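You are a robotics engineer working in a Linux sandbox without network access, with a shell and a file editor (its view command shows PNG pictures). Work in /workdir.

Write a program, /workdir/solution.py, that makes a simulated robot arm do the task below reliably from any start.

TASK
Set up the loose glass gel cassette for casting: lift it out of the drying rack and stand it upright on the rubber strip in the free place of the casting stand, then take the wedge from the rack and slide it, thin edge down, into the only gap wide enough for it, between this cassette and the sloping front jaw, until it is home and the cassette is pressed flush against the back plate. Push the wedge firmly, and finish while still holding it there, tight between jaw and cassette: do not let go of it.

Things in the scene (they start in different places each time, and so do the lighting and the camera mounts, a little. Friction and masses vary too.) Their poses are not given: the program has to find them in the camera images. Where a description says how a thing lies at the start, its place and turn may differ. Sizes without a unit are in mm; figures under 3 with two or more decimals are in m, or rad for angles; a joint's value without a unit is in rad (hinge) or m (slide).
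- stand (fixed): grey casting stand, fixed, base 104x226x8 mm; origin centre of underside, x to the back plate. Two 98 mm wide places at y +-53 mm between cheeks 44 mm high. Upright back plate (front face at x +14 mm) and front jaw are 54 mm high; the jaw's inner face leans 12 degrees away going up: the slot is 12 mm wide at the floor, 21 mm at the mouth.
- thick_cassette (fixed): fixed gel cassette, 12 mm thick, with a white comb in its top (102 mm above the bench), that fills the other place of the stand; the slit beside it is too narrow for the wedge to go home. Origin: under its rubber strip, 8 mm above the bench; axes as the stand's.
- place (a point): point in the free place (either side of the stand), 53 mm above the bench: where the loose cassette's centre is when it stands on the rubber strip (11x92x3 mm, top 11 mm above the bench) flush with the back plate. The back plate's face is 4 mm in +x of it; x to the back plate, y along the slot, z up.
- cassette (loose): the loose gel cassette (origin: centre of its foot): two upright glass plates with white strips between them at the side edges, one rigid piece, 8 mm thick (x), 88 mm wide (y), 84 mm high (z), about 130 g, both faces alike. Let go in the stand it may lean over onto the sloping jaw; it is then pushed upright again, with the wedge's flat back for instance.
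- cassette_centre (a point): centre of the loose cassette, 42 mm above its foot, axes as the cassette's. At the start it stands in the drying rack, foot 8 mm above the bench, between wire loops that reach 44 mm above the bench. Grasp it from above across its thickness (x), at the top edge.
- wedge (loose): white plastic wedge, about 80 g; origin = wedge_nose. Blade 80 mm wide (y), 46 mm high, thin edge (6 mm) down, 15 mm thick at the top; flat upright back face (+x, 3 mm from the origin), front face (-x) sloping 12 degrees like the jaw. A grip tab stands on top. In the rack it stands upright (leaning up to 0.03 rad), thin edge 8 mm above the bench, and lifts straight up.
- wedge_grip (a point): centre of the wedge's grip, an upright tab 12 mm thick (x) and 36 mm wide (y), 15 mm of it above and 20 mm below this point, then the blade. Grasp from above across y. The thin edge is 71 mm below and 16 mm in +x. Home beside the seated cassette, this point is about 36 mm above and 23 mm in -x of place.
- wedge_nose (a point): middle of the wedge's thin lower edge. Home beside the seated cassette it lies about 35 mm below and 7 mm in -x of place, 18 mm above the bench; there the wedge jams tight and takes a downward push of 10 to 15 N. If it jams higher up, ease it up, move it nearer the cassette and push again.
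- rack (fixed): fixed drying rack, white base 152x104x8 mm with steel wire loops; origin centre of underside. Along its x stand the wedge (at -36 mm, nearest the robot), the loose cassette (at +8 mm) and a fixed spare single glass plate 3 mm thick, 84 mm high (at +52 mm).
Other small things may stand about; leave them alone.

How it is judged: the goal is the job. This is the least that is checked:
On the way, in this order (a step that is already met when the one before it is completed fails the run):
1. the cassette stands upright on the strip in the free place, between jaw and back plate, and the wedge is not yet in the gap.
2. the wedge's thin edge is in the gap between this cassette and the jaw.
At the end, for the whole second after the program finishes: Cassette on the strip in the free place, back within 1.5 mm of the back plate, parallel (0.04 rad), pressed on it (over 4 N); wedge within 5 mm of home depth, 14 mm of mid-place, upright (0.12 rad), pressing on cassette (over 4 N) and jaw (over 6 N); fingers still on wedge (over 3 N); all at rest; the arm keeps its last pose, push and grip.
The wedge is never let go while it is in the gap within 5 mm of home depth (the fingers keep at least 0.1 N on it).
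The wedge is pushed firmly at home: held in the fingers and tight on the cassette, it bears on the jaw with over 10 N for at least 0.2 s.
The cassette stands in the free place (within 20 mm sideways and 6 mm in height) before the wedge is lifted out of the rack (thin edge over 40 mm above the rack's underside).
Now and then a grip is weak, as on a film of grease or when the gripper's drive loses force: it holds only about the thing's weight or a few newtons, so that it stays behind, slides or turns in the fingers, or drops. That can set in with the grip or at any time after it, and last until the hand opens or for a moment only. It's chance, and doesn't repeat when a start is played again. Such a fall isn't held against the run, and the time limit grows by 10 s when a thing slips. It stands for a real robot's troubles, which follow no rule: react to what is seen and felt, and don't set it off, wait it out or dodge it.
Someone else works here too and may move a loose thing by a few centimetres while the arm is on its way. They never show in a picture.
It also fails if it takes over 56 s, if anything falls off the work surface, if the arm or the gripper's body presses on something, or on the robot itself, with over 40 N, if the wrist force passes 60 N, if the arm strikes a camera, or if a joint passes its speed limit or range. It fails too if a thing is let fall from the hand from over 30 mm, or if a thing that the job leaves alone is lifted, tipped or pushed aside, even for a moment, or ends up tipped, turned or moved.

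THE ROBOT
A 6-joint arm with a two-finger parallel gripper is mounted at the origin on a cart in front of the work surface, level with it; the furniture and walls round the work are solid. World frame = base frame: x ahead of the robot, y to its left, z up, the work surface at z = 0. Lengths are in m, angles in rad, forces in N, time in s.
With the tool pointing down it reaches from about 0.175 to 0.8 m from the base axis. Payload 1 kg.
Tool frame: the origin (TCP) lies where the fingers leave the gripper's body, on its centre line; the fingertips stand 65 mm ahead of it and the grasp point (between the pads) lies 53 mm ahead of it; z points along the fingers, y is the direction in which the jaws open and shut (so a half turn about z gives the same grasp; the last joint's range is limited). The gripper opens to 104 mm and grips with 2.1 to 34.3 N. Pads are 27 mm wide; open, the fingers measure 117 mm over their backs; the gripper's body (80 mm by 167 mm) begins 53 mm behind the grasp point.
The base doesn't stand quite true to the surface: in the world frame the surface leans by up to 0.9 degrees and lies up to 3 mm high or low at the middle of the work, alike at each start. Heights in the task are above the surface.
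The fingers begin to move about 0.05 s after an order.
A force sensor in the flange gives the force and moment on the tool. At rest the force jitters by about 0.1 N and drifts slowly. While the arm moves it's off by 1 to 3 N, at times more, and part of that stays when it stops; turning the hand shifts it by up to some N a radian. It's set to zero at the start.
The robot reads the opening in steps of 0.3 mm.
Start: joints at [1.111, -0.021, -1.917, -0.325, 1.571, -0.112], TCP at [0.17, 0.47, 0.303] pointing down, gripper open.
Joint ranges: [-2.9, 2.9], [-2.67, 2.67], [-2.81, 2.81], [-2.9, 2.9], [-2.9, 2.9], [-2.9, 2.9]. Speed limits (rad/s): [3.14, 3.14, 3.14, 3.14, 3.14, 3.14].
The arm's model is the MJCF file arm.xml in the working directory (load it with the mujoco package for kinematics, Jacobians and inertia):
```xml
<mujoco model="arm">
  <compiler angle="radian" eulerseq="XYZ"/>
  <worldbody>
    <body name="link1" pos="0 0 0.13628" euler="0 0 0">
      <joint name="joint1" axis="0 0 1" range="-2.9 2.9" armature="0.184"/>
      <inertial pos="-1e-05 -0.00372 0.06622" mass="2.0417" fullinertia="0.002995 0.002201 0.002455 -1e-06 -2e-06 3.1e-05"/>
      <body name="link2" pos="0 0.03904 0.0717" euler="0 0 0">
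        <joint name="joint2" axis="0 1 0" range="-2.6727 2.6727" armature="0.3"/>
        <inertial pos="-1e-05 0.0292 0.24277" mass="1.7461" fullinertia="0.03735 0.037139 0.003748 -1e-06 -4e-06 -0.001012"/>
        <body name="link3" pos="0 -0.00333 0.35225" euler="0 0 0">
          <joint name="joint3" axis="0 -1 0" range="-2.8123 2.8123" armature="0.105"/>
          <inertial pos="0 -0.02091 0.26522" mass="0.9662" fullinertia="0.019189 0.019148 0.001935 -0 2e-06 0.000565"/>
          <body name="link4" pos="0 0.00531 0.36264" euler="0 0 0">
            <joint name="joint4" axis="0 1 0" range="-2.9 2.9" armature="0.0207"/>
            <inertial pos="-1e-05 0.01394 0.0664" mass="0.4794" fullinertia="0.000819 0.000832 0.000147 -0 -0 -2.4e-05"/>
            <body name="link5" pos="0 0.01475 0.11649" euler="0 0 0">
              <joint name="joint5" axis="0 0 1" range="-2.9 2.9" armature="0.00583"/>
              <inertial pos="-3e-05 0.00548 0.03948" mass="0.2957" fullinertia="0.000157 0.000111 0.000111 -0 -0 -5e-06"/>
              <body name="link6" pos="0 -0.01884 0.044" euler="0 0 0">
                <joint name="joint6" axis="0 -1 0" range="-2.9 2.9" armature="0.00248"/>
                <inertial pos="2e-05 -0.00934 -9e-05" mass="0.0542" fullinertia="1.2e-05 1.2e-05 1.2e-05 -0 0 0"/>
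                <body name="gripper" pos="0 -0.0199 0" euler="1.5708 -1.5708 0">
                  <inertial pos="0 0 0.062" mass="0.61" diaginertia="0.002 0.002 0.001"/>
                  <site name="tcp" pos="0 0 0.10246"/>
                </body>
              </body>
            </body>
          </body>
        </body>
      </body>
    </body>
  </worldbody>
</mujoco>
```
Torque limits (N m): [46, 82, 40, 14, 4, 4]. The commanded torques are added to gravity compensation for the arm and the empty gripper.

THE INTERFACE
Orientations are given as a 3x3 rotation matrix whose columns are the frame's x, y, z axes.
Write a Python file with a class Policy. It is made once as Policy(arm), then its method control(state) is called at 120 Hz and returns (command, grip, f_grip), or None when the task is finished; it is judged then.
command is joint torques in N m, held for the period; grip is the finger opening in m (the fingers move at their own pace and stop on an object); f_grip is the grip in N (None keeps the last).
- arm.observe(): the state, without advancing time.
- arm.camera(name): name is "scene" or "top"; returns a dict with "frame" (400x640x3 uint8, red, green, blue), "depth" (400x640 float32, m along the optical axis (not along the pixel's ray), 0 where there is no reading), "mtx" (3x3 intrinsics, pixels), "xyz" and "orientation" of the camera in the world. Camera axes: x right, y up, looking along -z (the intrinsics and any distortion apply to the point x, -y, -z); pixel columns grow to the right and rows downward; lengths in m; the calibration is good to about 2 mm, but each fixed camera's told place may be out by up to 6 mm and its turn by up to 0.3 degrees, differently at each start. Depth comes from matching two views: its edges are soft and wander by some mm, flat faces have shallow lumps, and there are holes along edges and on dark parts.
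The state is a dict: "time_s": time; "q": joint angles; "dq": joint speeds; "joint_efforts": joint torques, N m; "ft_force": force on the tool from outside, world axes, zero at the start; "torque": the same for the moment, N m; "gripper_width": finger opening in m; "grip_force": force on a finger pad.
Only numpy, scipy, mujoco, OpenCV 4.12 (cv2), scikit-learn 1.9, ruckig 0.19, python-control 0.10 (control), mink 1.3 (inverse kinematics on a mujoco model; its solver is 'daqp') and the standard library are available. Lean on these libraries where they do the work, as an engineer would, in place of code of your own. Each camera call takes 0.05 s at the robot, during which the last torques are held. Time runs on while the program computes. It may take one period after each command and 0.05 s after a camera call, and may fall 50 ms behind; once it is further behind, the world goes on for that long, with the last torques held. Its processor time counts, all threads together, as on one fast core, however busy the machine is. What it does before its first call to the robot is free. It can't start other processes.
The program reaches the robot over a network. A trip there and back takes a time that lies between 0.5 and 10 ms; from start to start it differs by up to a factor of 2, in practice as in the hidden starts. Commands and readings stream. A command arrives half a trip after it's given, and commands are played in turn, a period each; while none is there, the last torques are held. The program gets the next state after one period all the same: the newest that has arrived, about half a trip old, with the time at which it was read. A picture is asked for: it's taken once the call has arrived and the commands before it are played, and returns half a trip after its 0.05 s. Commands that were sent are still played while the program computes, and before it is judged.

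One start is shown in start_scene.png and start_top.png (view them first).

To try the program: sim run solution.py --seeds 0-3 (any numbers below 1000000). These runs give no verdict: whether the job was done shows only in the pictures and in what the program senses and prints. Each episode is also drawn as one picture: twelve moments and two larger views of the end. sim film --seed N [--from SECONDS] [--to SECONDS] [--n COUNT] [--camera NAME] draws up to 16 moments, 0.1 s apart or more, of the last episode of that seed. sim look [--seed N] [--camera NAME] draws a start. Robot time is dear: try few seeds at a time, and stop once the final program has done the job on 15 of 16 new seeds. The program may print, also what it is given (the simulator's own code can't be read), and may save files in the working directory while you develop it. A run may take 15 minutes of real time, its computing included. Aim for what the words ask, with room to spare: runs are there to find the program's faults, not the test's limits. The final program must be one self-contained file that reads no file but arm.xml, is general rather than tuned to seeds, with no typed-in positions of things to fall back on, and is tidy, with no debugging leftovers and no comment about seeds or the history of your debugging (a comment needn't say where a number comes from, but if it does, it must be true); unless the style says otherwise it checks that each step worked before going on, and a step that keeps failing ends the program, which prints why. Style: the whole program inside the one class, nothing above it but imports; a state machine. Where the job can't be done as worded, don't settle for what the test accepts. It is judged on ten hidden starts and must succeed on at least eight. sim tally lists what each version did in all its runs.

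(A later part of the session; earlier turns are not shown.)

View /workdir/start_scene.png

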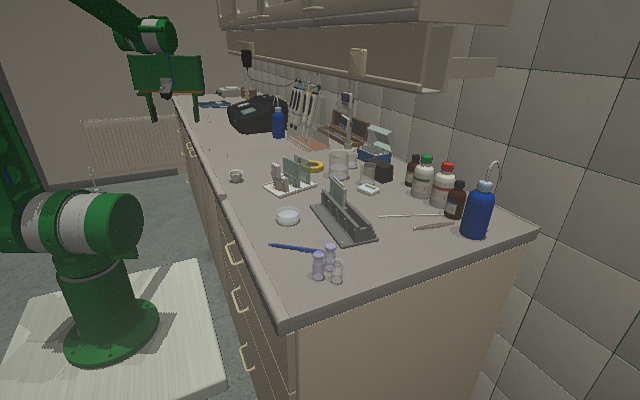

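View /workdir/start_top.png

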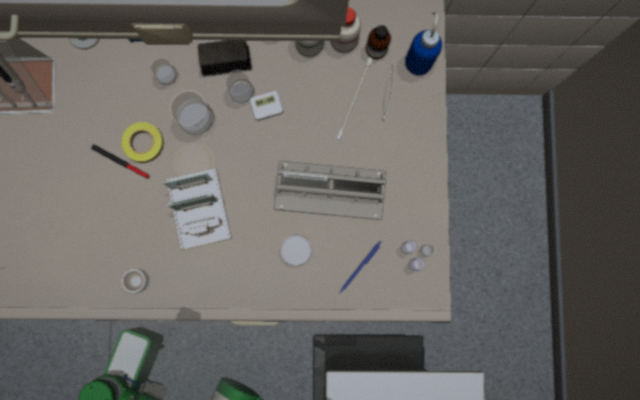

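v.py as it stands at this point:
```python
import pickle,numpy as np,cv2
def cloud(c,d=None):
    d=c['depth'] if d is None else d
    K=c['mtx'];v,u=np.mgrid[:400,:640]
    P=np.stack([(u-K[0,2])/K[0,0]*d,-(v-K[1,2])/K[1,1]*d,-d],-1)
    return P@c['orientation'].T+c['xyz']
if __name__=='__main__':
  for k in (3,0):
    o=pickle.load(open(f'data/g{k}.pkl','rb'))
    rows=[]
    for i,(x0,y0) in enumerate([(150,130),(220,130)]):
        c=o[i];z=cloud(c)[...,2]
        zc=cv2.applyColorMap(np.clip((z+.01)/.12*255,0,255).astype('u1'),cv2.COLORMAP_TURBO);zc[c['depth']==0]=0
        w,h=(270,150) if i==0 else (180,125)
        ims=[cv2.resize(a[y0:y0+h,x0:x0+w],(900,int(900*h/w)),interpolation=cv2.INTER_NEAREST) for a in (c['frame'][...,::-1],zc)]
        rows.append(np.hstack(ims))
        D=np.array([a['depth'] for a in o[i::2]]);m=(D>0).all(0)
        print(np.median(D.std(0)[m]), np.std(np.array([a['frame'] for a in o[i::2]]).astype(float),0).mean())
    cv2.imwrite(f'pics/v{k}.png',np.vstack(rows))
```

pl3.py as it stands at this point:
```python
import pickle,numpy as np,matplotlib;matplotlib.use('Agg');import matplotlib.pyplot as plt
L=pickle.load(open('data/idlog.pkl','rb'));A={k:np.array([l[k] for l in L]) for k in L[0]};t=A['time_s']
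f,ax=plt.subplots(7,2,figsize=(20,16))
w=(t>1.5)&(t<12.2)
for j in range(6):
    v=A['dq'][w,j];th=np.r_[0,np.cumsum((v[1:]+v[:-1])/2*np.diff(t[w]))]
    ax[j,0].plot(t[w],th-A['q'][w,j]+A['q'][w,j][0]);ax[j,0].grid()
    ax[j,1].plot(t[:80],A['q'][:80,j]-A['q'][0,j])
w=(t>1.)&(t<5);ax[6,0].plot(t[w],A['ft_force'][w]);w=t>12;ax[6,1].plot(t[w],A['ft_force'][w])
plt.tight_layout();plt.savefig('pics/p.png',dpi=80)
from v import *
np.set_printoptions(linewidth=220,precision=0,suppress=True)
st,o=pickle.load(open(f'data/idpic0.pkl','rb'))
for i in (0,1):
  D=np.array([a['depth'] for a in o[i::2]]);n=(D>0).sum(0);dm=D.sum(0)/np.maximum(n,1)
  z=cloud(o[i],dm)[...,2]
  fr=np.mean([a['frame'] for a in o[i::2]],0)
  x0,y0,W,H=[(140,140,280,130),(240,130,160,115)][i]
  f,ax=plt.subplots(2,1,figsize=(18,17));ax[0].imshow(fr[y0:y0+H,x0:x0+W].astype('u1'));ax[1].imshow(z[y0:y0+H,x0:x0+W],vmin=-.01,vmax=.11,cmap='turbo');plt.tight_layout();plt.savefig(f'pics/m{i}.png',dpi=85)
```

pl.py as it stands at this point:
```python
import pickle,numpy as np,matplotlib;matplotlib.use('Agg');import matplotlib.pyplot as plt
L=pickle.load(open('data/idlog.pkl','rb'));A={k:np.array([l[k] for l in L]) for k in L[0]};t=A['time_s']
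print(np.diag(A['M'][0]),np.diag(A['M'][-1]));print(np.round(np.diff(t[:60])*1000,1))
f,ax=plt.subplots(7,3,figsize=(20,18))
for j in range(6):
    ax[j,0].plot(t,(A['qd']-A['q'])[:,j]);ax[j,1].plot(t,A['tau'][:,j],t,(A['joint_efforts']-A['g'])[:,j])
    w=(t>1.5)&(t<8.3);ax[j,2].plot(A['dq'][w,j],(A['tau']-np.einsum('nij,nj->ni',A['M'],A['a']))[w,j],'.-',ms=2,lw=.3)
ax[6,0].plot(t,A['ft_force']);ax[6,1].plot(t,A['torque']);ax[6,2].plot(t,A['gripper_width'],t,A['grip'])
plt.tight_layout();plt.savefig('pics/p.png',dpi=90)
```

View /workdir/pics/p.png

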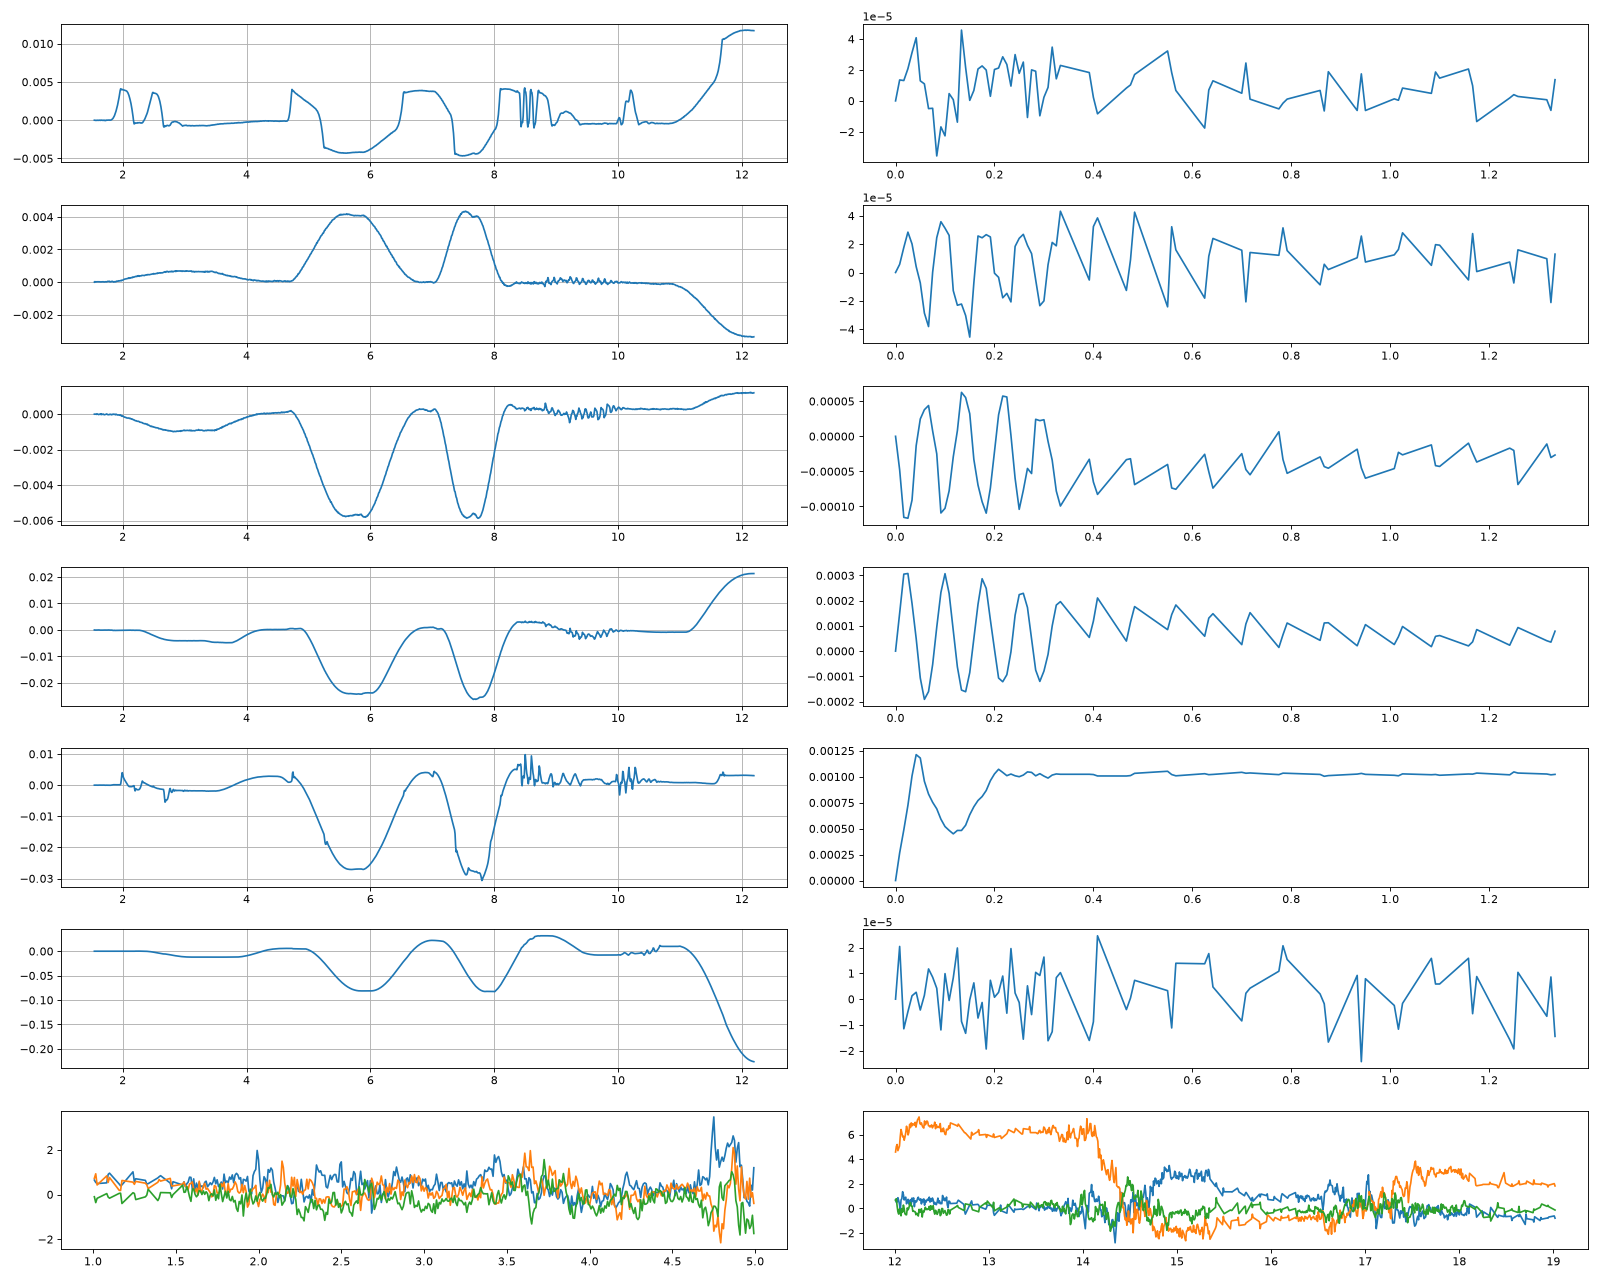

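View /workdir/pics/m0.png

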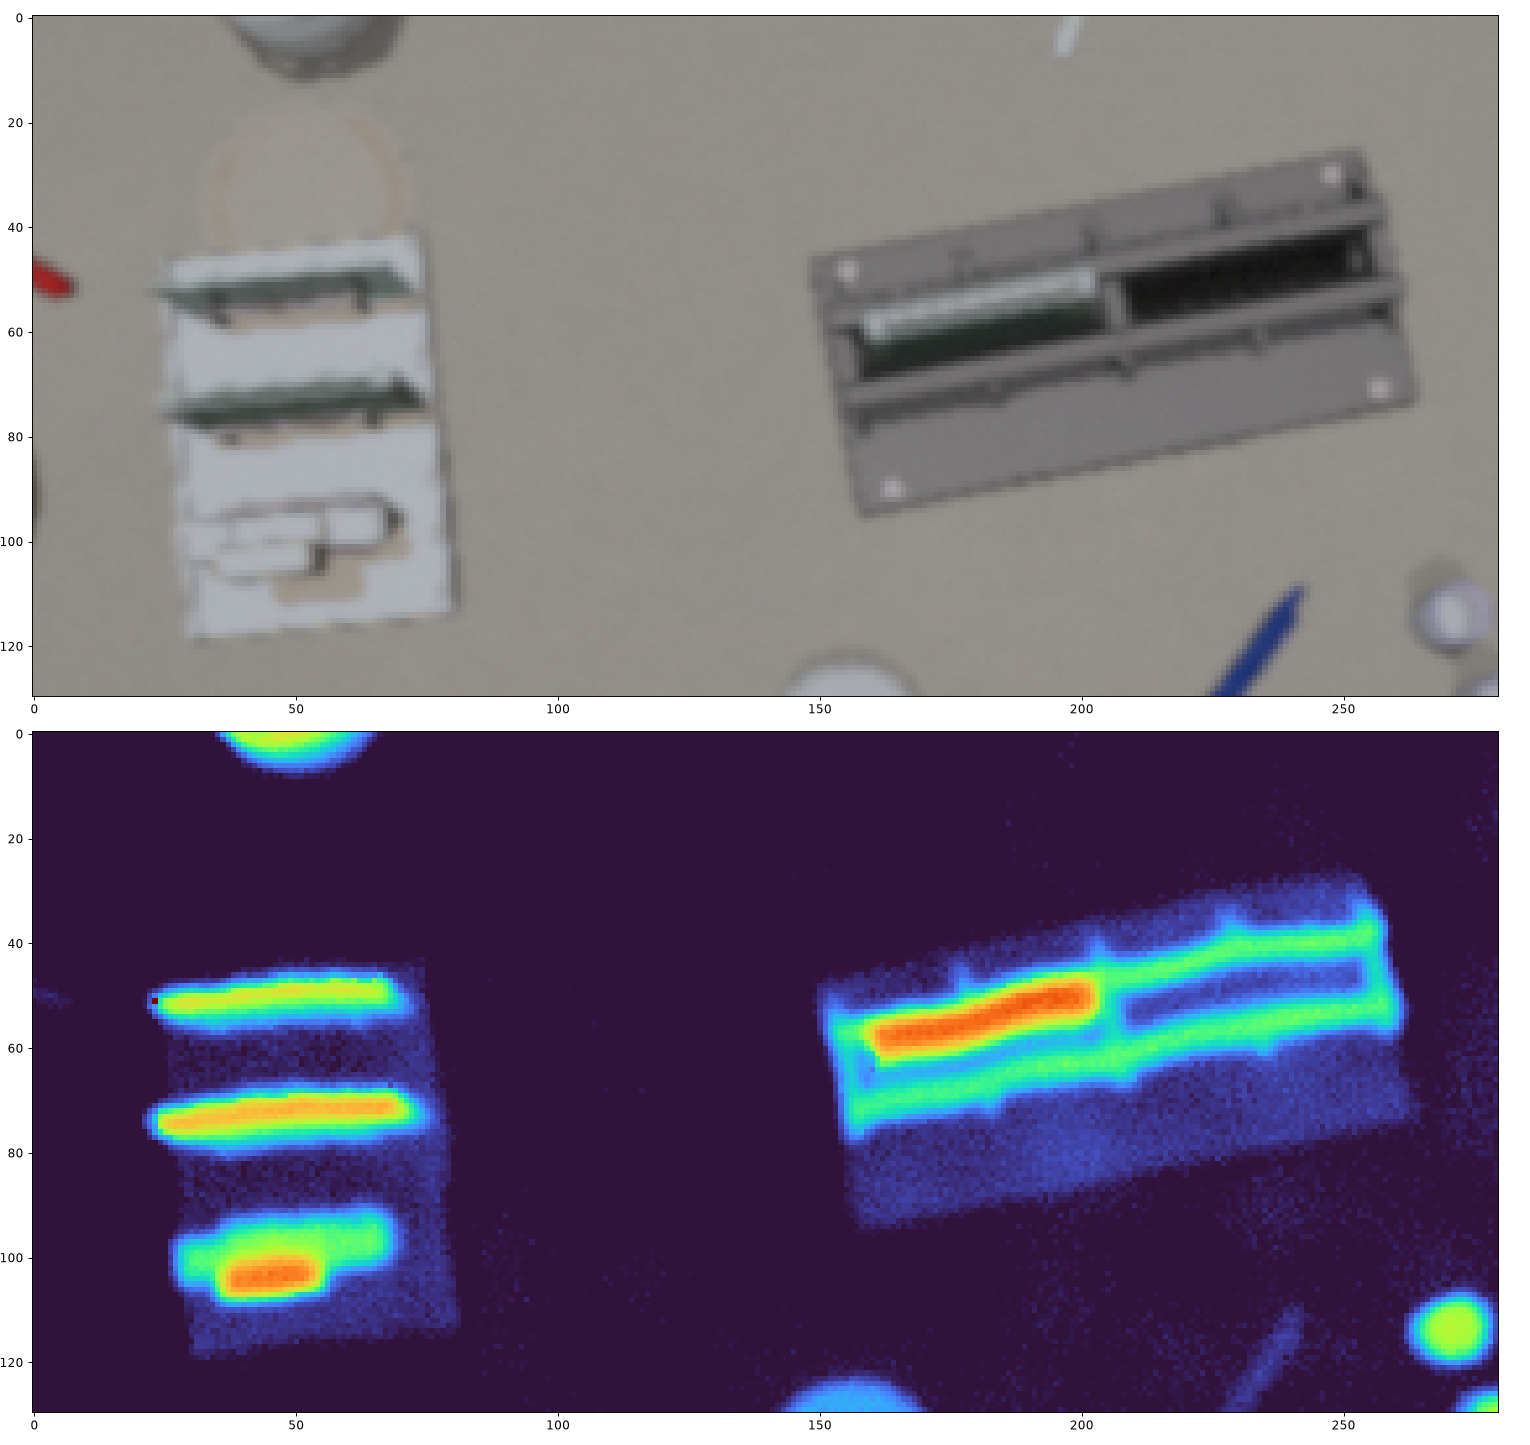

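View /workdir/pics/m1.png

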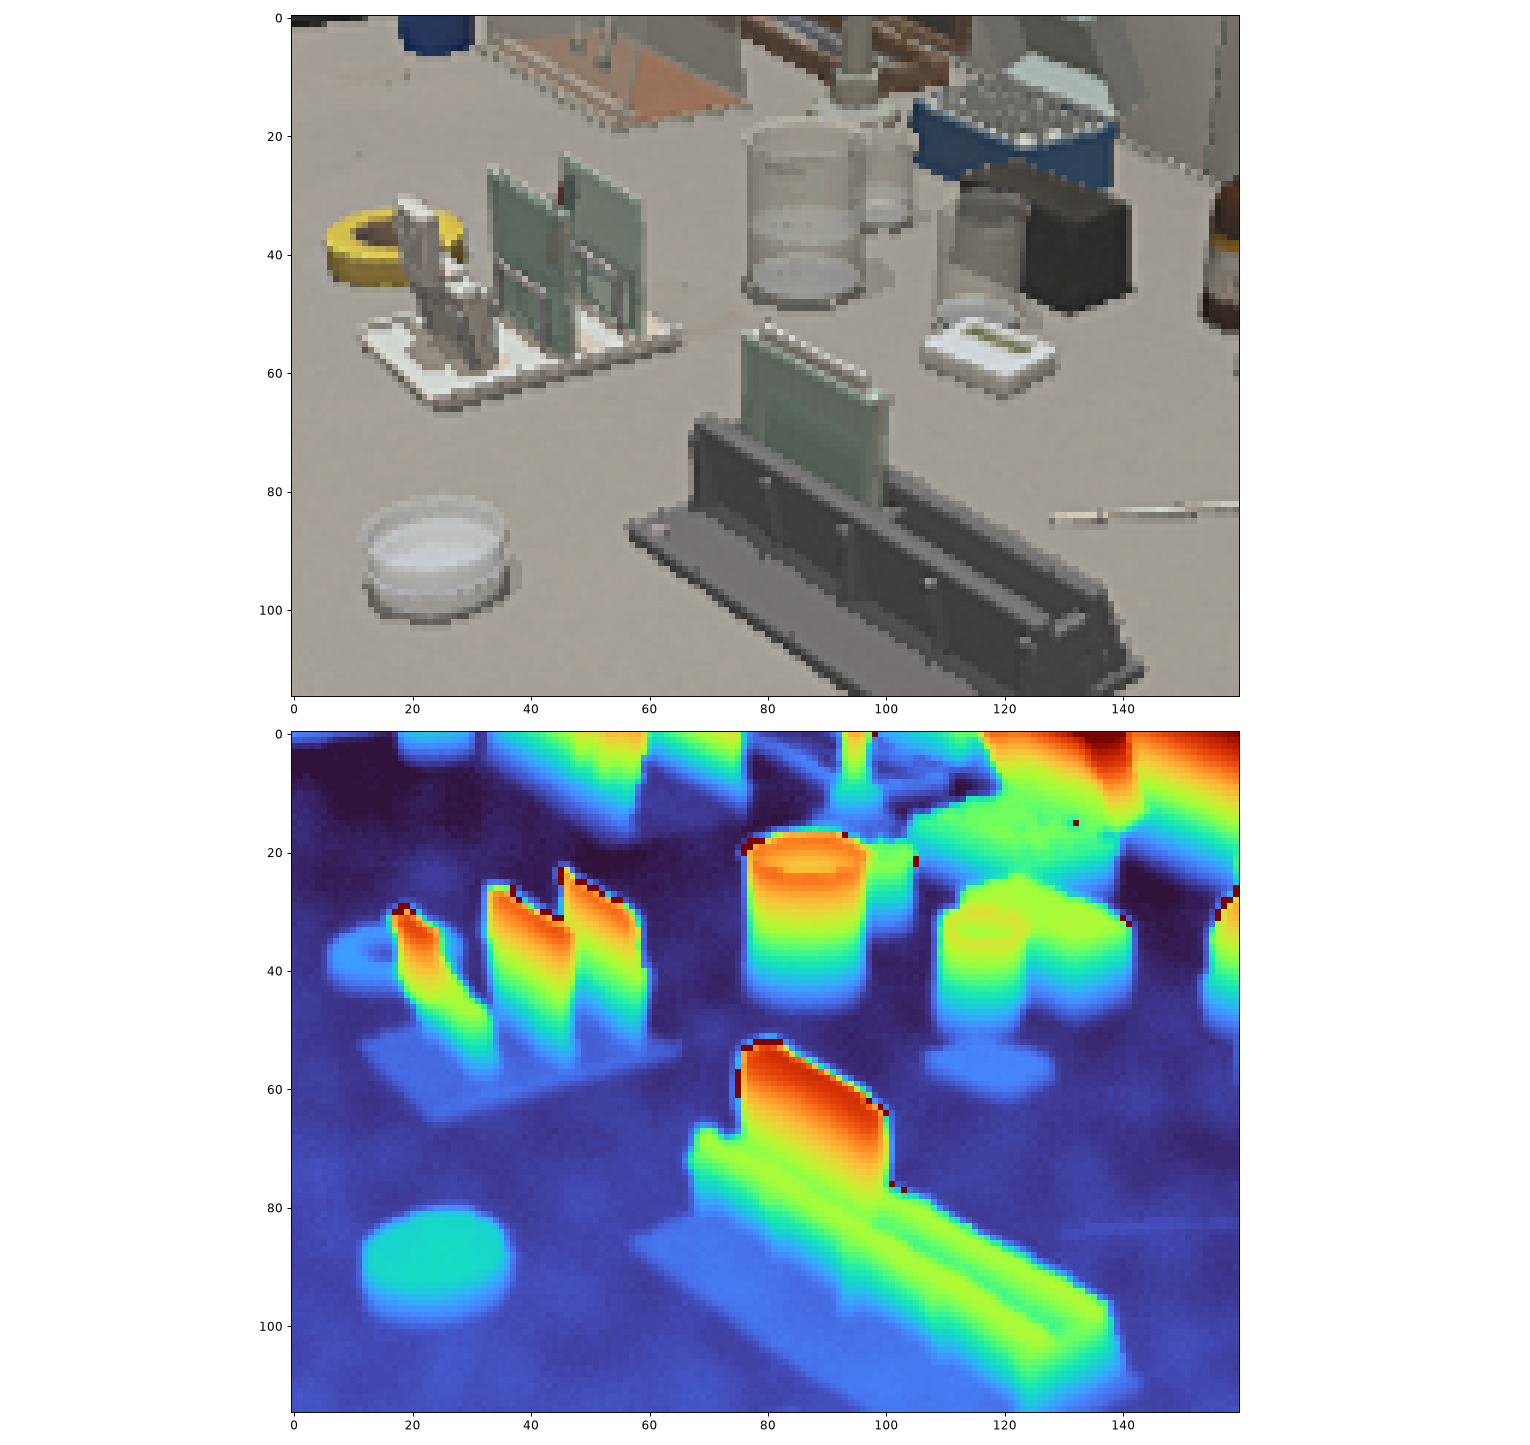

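```bash
cd /workdir; cat > fitm.py <<'E'
import pickle,numpy as np,cv2,mujoco,time,sys
from scipy.spatial.transform import Rotation as Rot
from v import cloud
np.set_printoptions(precision=2,suppress=True,linewidth=200)
def box(x0,x1,y0,y1,z0,z1,s0=0,s1=0):
    # half spaces n.p<=d ; x faces may slope (dx/dz) from z0
    return np.array([[-1,0,s0,-x0+s0*z0],[1,0,-s1,x1-s1*z0],[0,-1,0,-y0],[0,1,0,y1],[0,0,-1,-z0],[0,0,1,z1]],float)
T=-np.tan(np.radians(12))
def stand(g,side):
    return [box(-52,52,-113,113,0,8),box(14,14+g['bt'],-g['L'],g['L'],8,54),box(2-g['jt'],2,-g['L'],g['L'],8,54,g['js'],T),
      box(-4,14,102,g['L'],8,44),box(-4,14,-g['L'],-102,8,44),box(-4,14,-4,4,8,44),
      box(2,14,side*53-g['tw'],side*53+g['tw'],8,g['th']),box(8-g['ct'],8+g['ct'],side*53-g['cw'],side*53+g['cw'],90,102),box(3,14,-99,99,8,11)]+\
      [box(20,20+g['rb'],y-2,y+2,8,g['rh'],0,-g['rb']/(g['rh']-8)*.9) for y in(-106,-53,0,53,106)]
def rack(g): return [box(-76,76,-52,52,0,8),box(50.5,53.5,-g['pw'],g['pw'],8,92)]+[box(x-1,x+1,-g['lw'],g['lw'],42,44) for x in (2,14,48,56)]
def cass(g): return [box(-4,4,-44,44,0,84)]
def wedge(g): return [box(-3,3,-40,40,0,46,T,0),box(-22,-10,-18,18,g['tb'],86),box(-22,g['bx'],-18,18,g['tb'],g['bz'])]
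def place(sol,p,R=None):
    R=Rot.from_euler('z',p[3]/100).as_matrix() if R is None else R
    S=np.array(sol);n=S[...,:3]@R.T;return np.concatenate([n,(S[...,3]+n@p[:3])[...,None]],-1)
def cast(S,o,D,t):
    t=t.copy()
    for s in S:
        den=s[:,:3].astype('f4')@D;tt=(s[:,3]-s[:,:3]@o).astype('f4')[:,None]/den
        a=np.where(den<0,tt,0).max(0);b=np.where(den>0,tt,1e9).min(0)
        t=np.where((a<b)&(a<t),a,t)
    return t
def avg(fr):
    D=np.array([a['depth'] for a in fr]);n=(D>0).sum(0);return D.sum(0)/np.maximum(n,1)*(n>=len(fr)/2)
class View:
    def __init__(s,fr):
        s.c=c=fr[0];s.d=avg(fr)*1000;s.o=c['xyz']*1000;s.rgb=np.mean([a['frame'] for a in fr],0)
        s.D=cloud(c,np.ones((400,640)))-c['xyz'];P=s.o+s.D*s.d[...,None];s.P=P
        Q=P[(P[...,0]>300)&(P[...,0]<650)&(P[...,1]>50)&(P[...,1]<600)&(abs(P[...,2])<20)]
        A=np.c_[Q[:,:2],np.ones(len(Q))];w=np.ones(len(Q),bool)
        for t in (10,5,4,3,3): k=np.linalg.lstsq(A[w],Q[w,2],rcond=None)[0];w=abs(A@k-Q[:,2])<t
        s.k=k;n=np.r_[-k[:2],1];s.bg=(k[2]-n@s.o)/(s.D@n);s.h=P@n-k[2]
    def z(s,x,y): return s.k@[x,y,1]
    def proj(s,P):
        p=(P-s.o)@s.c['orientation'];K=s.c['mtx'];return np.c_[K[0,2]+K[0,0]*p[:,0]/-p[:,2],K[1,2]+K[1,1]*p[:,1]/p[:,2]]
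    def roi(s,P,m=4):
        u=s.proj(P);a=np.floor(u.min(0)-m).astype(int);b=np.ceil(u.max(0)+m).astype(int);return slice(a[1],b[1]),slice(a[0],b[0])
    def render(s,S,r,sig,er,bg=None):
        D=s.D[r];t=cast(S,s.o,D.reshape(-1,3).T.astype('f4'),(s.bg[r] if bg is None else bg).ravel().astype('f4')).reshape(D.shape[:2])
        t=(1-er)*t+er*cv2.erode(t,np.ones((3,3)))
        return cv2.GaussianBlur(t,(0,0),sig)
def gn(f,x,h,it=6,sc=8):
    x=np.array(x,float);h=np.broadcast_to(h,x.shape)
    for i in range(it):
        r=f(x);J=np.array([(f(x+e)-f(x-e))/2 for e in np.diag(h)]).T;w=1/(1+(r/sc)**2)
        x-=h*np.linalg.solve(J.T@(J*w[:,None])+10*np.eye(len(x)),J.T@(w*r))
    return x,np.mean(np.log1p((f(x)/sc)**2))
G=dict(bt=8,L=110,jt=8,js=T,tw=44,th=95,ct=2,cw=38,rb=14,rh=44,pw=44,lw=28,tb=44,bx=-2,bz=51,s0=1.2,e0=1,s1=1,e1=1)
def world(v,x,side,g,which):
    if which=='s': return place(stand(g,side),np.r_[x[:2],v.z(*x[:2]),x[2]])
    R=Rot.from_euler('z',x[2]/100).as_matrix();p=np.r_[x[:2],v.z(*x[:2])]
    return np.concatenate([place(rack(g),np.r_[p,x[2]]),place(cass(g),np.r_[p+R@[8+x[3],x[4],8],x[2]]),place(wedge(g),np.r_[p+R@[-36+x[5],x[6],8],x[2]])])
def detect(v):
    out={};c=np.array([450,300,0.]);res={}
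    h=np.clip(v.h,0,110)*(v.d>0)
    for w,side in(('s',1),('s',-1),('r',0)):
        best=(1e18,)
        for a in np.arange(-30,31,5):
            x=np.r_[c[:2],a,0,0,0,0];r=v.roi(c+np.array([[-95,-130,0],[95,130,0]]) if w=='s' else c+np.array([[-90,-70,0],[90,70,0]]),0)
            t=(v.bg[r]-v.render(world(v,x,side,G,w),r,1.5,1)).astype('f4')
            m=cv2.matchTemplate(h.astype('f4'),t,cv2.TM_CCOEFF_NORMED);_,s,_,l=cv2.minMaxLoc(m)
            if -s<best[0]:
                u=v.proj(c[None]+[0,0,50])[0]+np.array(l)-[r[1].start,r[0].start];D=v.D[int(u[1]+.5),int(u[0]+.5)];P=v.o+D*(50-v.o[2])/D[2];best=(-s,np.r_[P[:2],a])
        res[w,side]=best
    side=1 if res['s',1][0]<res['s',-1][0] else -1
    return res['s',side][1],side,np.r_[res['r',0][1],0,0,0,0]
def prob(v,i,x0,side,w,other=None):
    R=Rot.from_euler('z',x0[2]/100).as_matrix();e=(52,113) if w=='s' else (76,52)
    r=v.roi(np.array([[a*e[0],b*e[1],z] for a in(-1,1) for b in(-1,1) for z in(0,100)])@R.T+np.r_[x0[:2],0])
    ok=v.d[r]>0
    def f(x,g=G):
        S=world(v,x,side,g,w)
        if other is not None: S=np.concatenate([S,other])
        return np.where(ok,v.render(S,r,g['s%d'%i],g['e%d'%i])-v.d[r],0).ravel()
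    return f,r
if __name__=='__main__':
    sets=[pickle.load(open(f'data/g{k}.pkl','rb')) for k in range(4)]+[pickle.load(open('data/idpic0.pkl','rb'))[1]]
    PR=[]
    for o in sets:
        V=[View(o[0::2]),View(o[1::2])];xs,side,xr=detect(V[0])
        for i,v in enumerate(V):
            for w,x in(('s',xs),('r',xr)):
                f,r=prob(v,i,x,side,w);x,c=gn(f,x,1.5);PR.append([f,x,r,v,i,w]);print(i,w,side,x,c)
                if i==0 and w=='s':xs=x
                if i==0 and w=='r':xr=x
    keys=list(G);hs=np.array([.15 if k in('s0','s1','e0','e1') else .04 if k=='js' else 1.5 for k in keys])
    for it in range(3):
        x,c=gn(lambda y:np.concatenate([p[0](p[1],dict(zip(keys,y))) for p in PR]),[G[k] for k in keys],hs,2);G.update(zip(keys,x));print({k:round(float(a),2) for k,a in G.items()},c)
        for p in PR:p[1],_=gn(p[0],p[1],1.5,3)
    for k in range(5):
        a=[p[1] for p in PR[4*k:4*k+4]];print(a[0],a[1],'| ds',a[2]-a[0],'dr',a[3]-a[1])
    import matplotlib;matplotlib.use('Agg');import matplotlib.pyplot as plt
    f,ax=plt.subplots(5,4,figsize=(20,16))
    for a,p in zip(ax.ravel(),PR):a.imshow(p[0](p[1]).reshape(p[3].d[p[2]].shape),vmin=-25,vmax=25,cmap='RdBu')
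    plt.tight_layout();plt.savefig('pics/p.png',dpi=90)
E
time OMP_NUM_THREADS=1 OPENBLAS_NUM_THREADS=1 python fitm.py
```

View /workdir/pics/p.png

```text
0 s -1 [527.01 188.91  22.67] 0.23964531122429392
0 r -1 [507.76 438.64 -22.91  -0.85  -1.2    0.41   0.72] 0.35859620840064627
1 s -1 [534.38 185.52  21.26] 1.432204795653874
1 r -1 [511.05 437.48 -24.91   1.36  -4.44   1.68  -0.09] 1.532210441835793
0 s 1 [544.6   12.56  21.32] 1.4736215388414475
0 r 1 [487.73 326.86  -9.07  -0.21   0.06   0.49   7.35] 0.37549537227479013
1 s 1 [536.47  15.57  19.43] 1.046140914047695
1 r 1 [482.57 333.34 -12.77   0.78  -0.64  -0.68   4.82] 1.299284026484313
0 s -1 [528.67  62.99   4.77] 0.3193794525069767
0 r -1 [522.75 389.28 -14.8   -0.28  -0.33   1.63  -0.16] 0.3048328075770115
1 s -1 [528.48  69.7    3.15] 0.8976003846675671
1 r -1 [524.1  392.49 -13.15  -0.5    8.88  -0.84   2.03] 1.4643426657694358
0 s -1 [522.   124.   -24.63] 0.2453388720559
0 r -1 [441.   448.83  19.73  -0.36   3.42   0.96   3.08] 0.3674938372026447
1 s -1 [520.68 124.72 -25.24] 1.0937983323868483
1 r -1 [441.21 451.    15.68  -0.19   5.17  -1.57   4.57] 0.8678966436204941
0 s 1 [515.07 122.64  16.92] 0.2599058033960011
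0 r 1 [481.82 439.13   1.82  -0.83  -0.18  -0.68   4.21] 0.36096688009019146
1 s 1 [516.98 125.23  15.67] 0.8170016669718357
1 r 1 [483.67 446.77  -0.76  -0.94  -2.57  -1.79  -0.27] 0.9278761808581947
{'bt': 8.88, 'L': 110.11, 'jt': 11.1, 'js': -0.17, 'tw': 44.49, 'th': 94.36, 'ct': 0.91, 'cw': 37.73, 'rb': 21.28, 'rh': 48.58, 'pw': 45.13, 'lw': 35.57, 'tb': 39.24, 'bx': 6.28, 'bz': 42.75, 's0': 1.47, 'e0': 0.31, 's1': 0.71, 'e1': 0.4} 0.5429865672116749
{'bt': 9.09, 'L': 109.86, 'jt': 11.48, 'js': -0.18, 'tw': 44.26, 'th': 94.4, 'ct': 0.93, 'cw': 37.99, 'rb': 24.27, 'rh': 51.23, 'pw': 45.08, 'lw': 37.19, 'tb': 38.98, 'bx': 6.68, 'bz': 42.1, 's0': 1.57, 'e0': 0.12, 's1': 0.64, 'e1': 0.17} 0.48611465284739486
{'bt': 9.02, 'L': 109.68, 'jt': 11.54, 'js': -0.18, 'tw': 44.05, 'th': 94.51, 'ct': 0.89, 'cw': 37.36, 'rb': 23.76, 'rh': 54.09, 'pw': 45.01, 'lw': 37.18, 'tb': 39.27, 'bx': 6.88, 'bz': 41.93, 's0': 1.58, 'e0': 0.07, 's1': 0.61, 'e1': 0.09} 0.4722615156892863
[527.61 187.98  22.43] [506.93 438.26 -23.67  -0.25   2.11   0.32   0.09] | ds [ 7.2  -5.88  0.54] dr [ 7.75 -1.12  0.12  0.68 -7.66 -2.03 -2.11]
[544.31  15.59  21.49] [486.68 324.55  -6.75   0.91   2.72   0.72  12.57] | ds [-8.4   0.97 -0.49] dr [-6.51  8.45 -5.29 -0.66 -4.93 -1.82 -9.76]
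[528.2   64.24   4.78] [522.67 389.02 -12.55  -1.15  -1.56   0.56   1.16] | ds [-0.92  7.21 -1.03] dr [-2.01  3.42 -0.67  1.69  3.84 -0.22  0.78]
[522.17 124.37 -25.32] [441.15 446.25  23.23   0.89   3.91   0.75   9.56] | ds [-2.98 -0.28  0.63] dr [-1.73  2.67 -4.31 -2.17 -2.66 -3.05 -3.45]
[515.72 121.81  17.  ] [482.17 437.7    5.9   -0.86   0.9   -1.6    8.66] | ds [0.37 1.63 0.71] dr [-1.67  5.19 -2.67  1.42 -1.37  1.99 -4.54]

real	0m15.947s
user	0m15.578s
sys	0m0.274s
```

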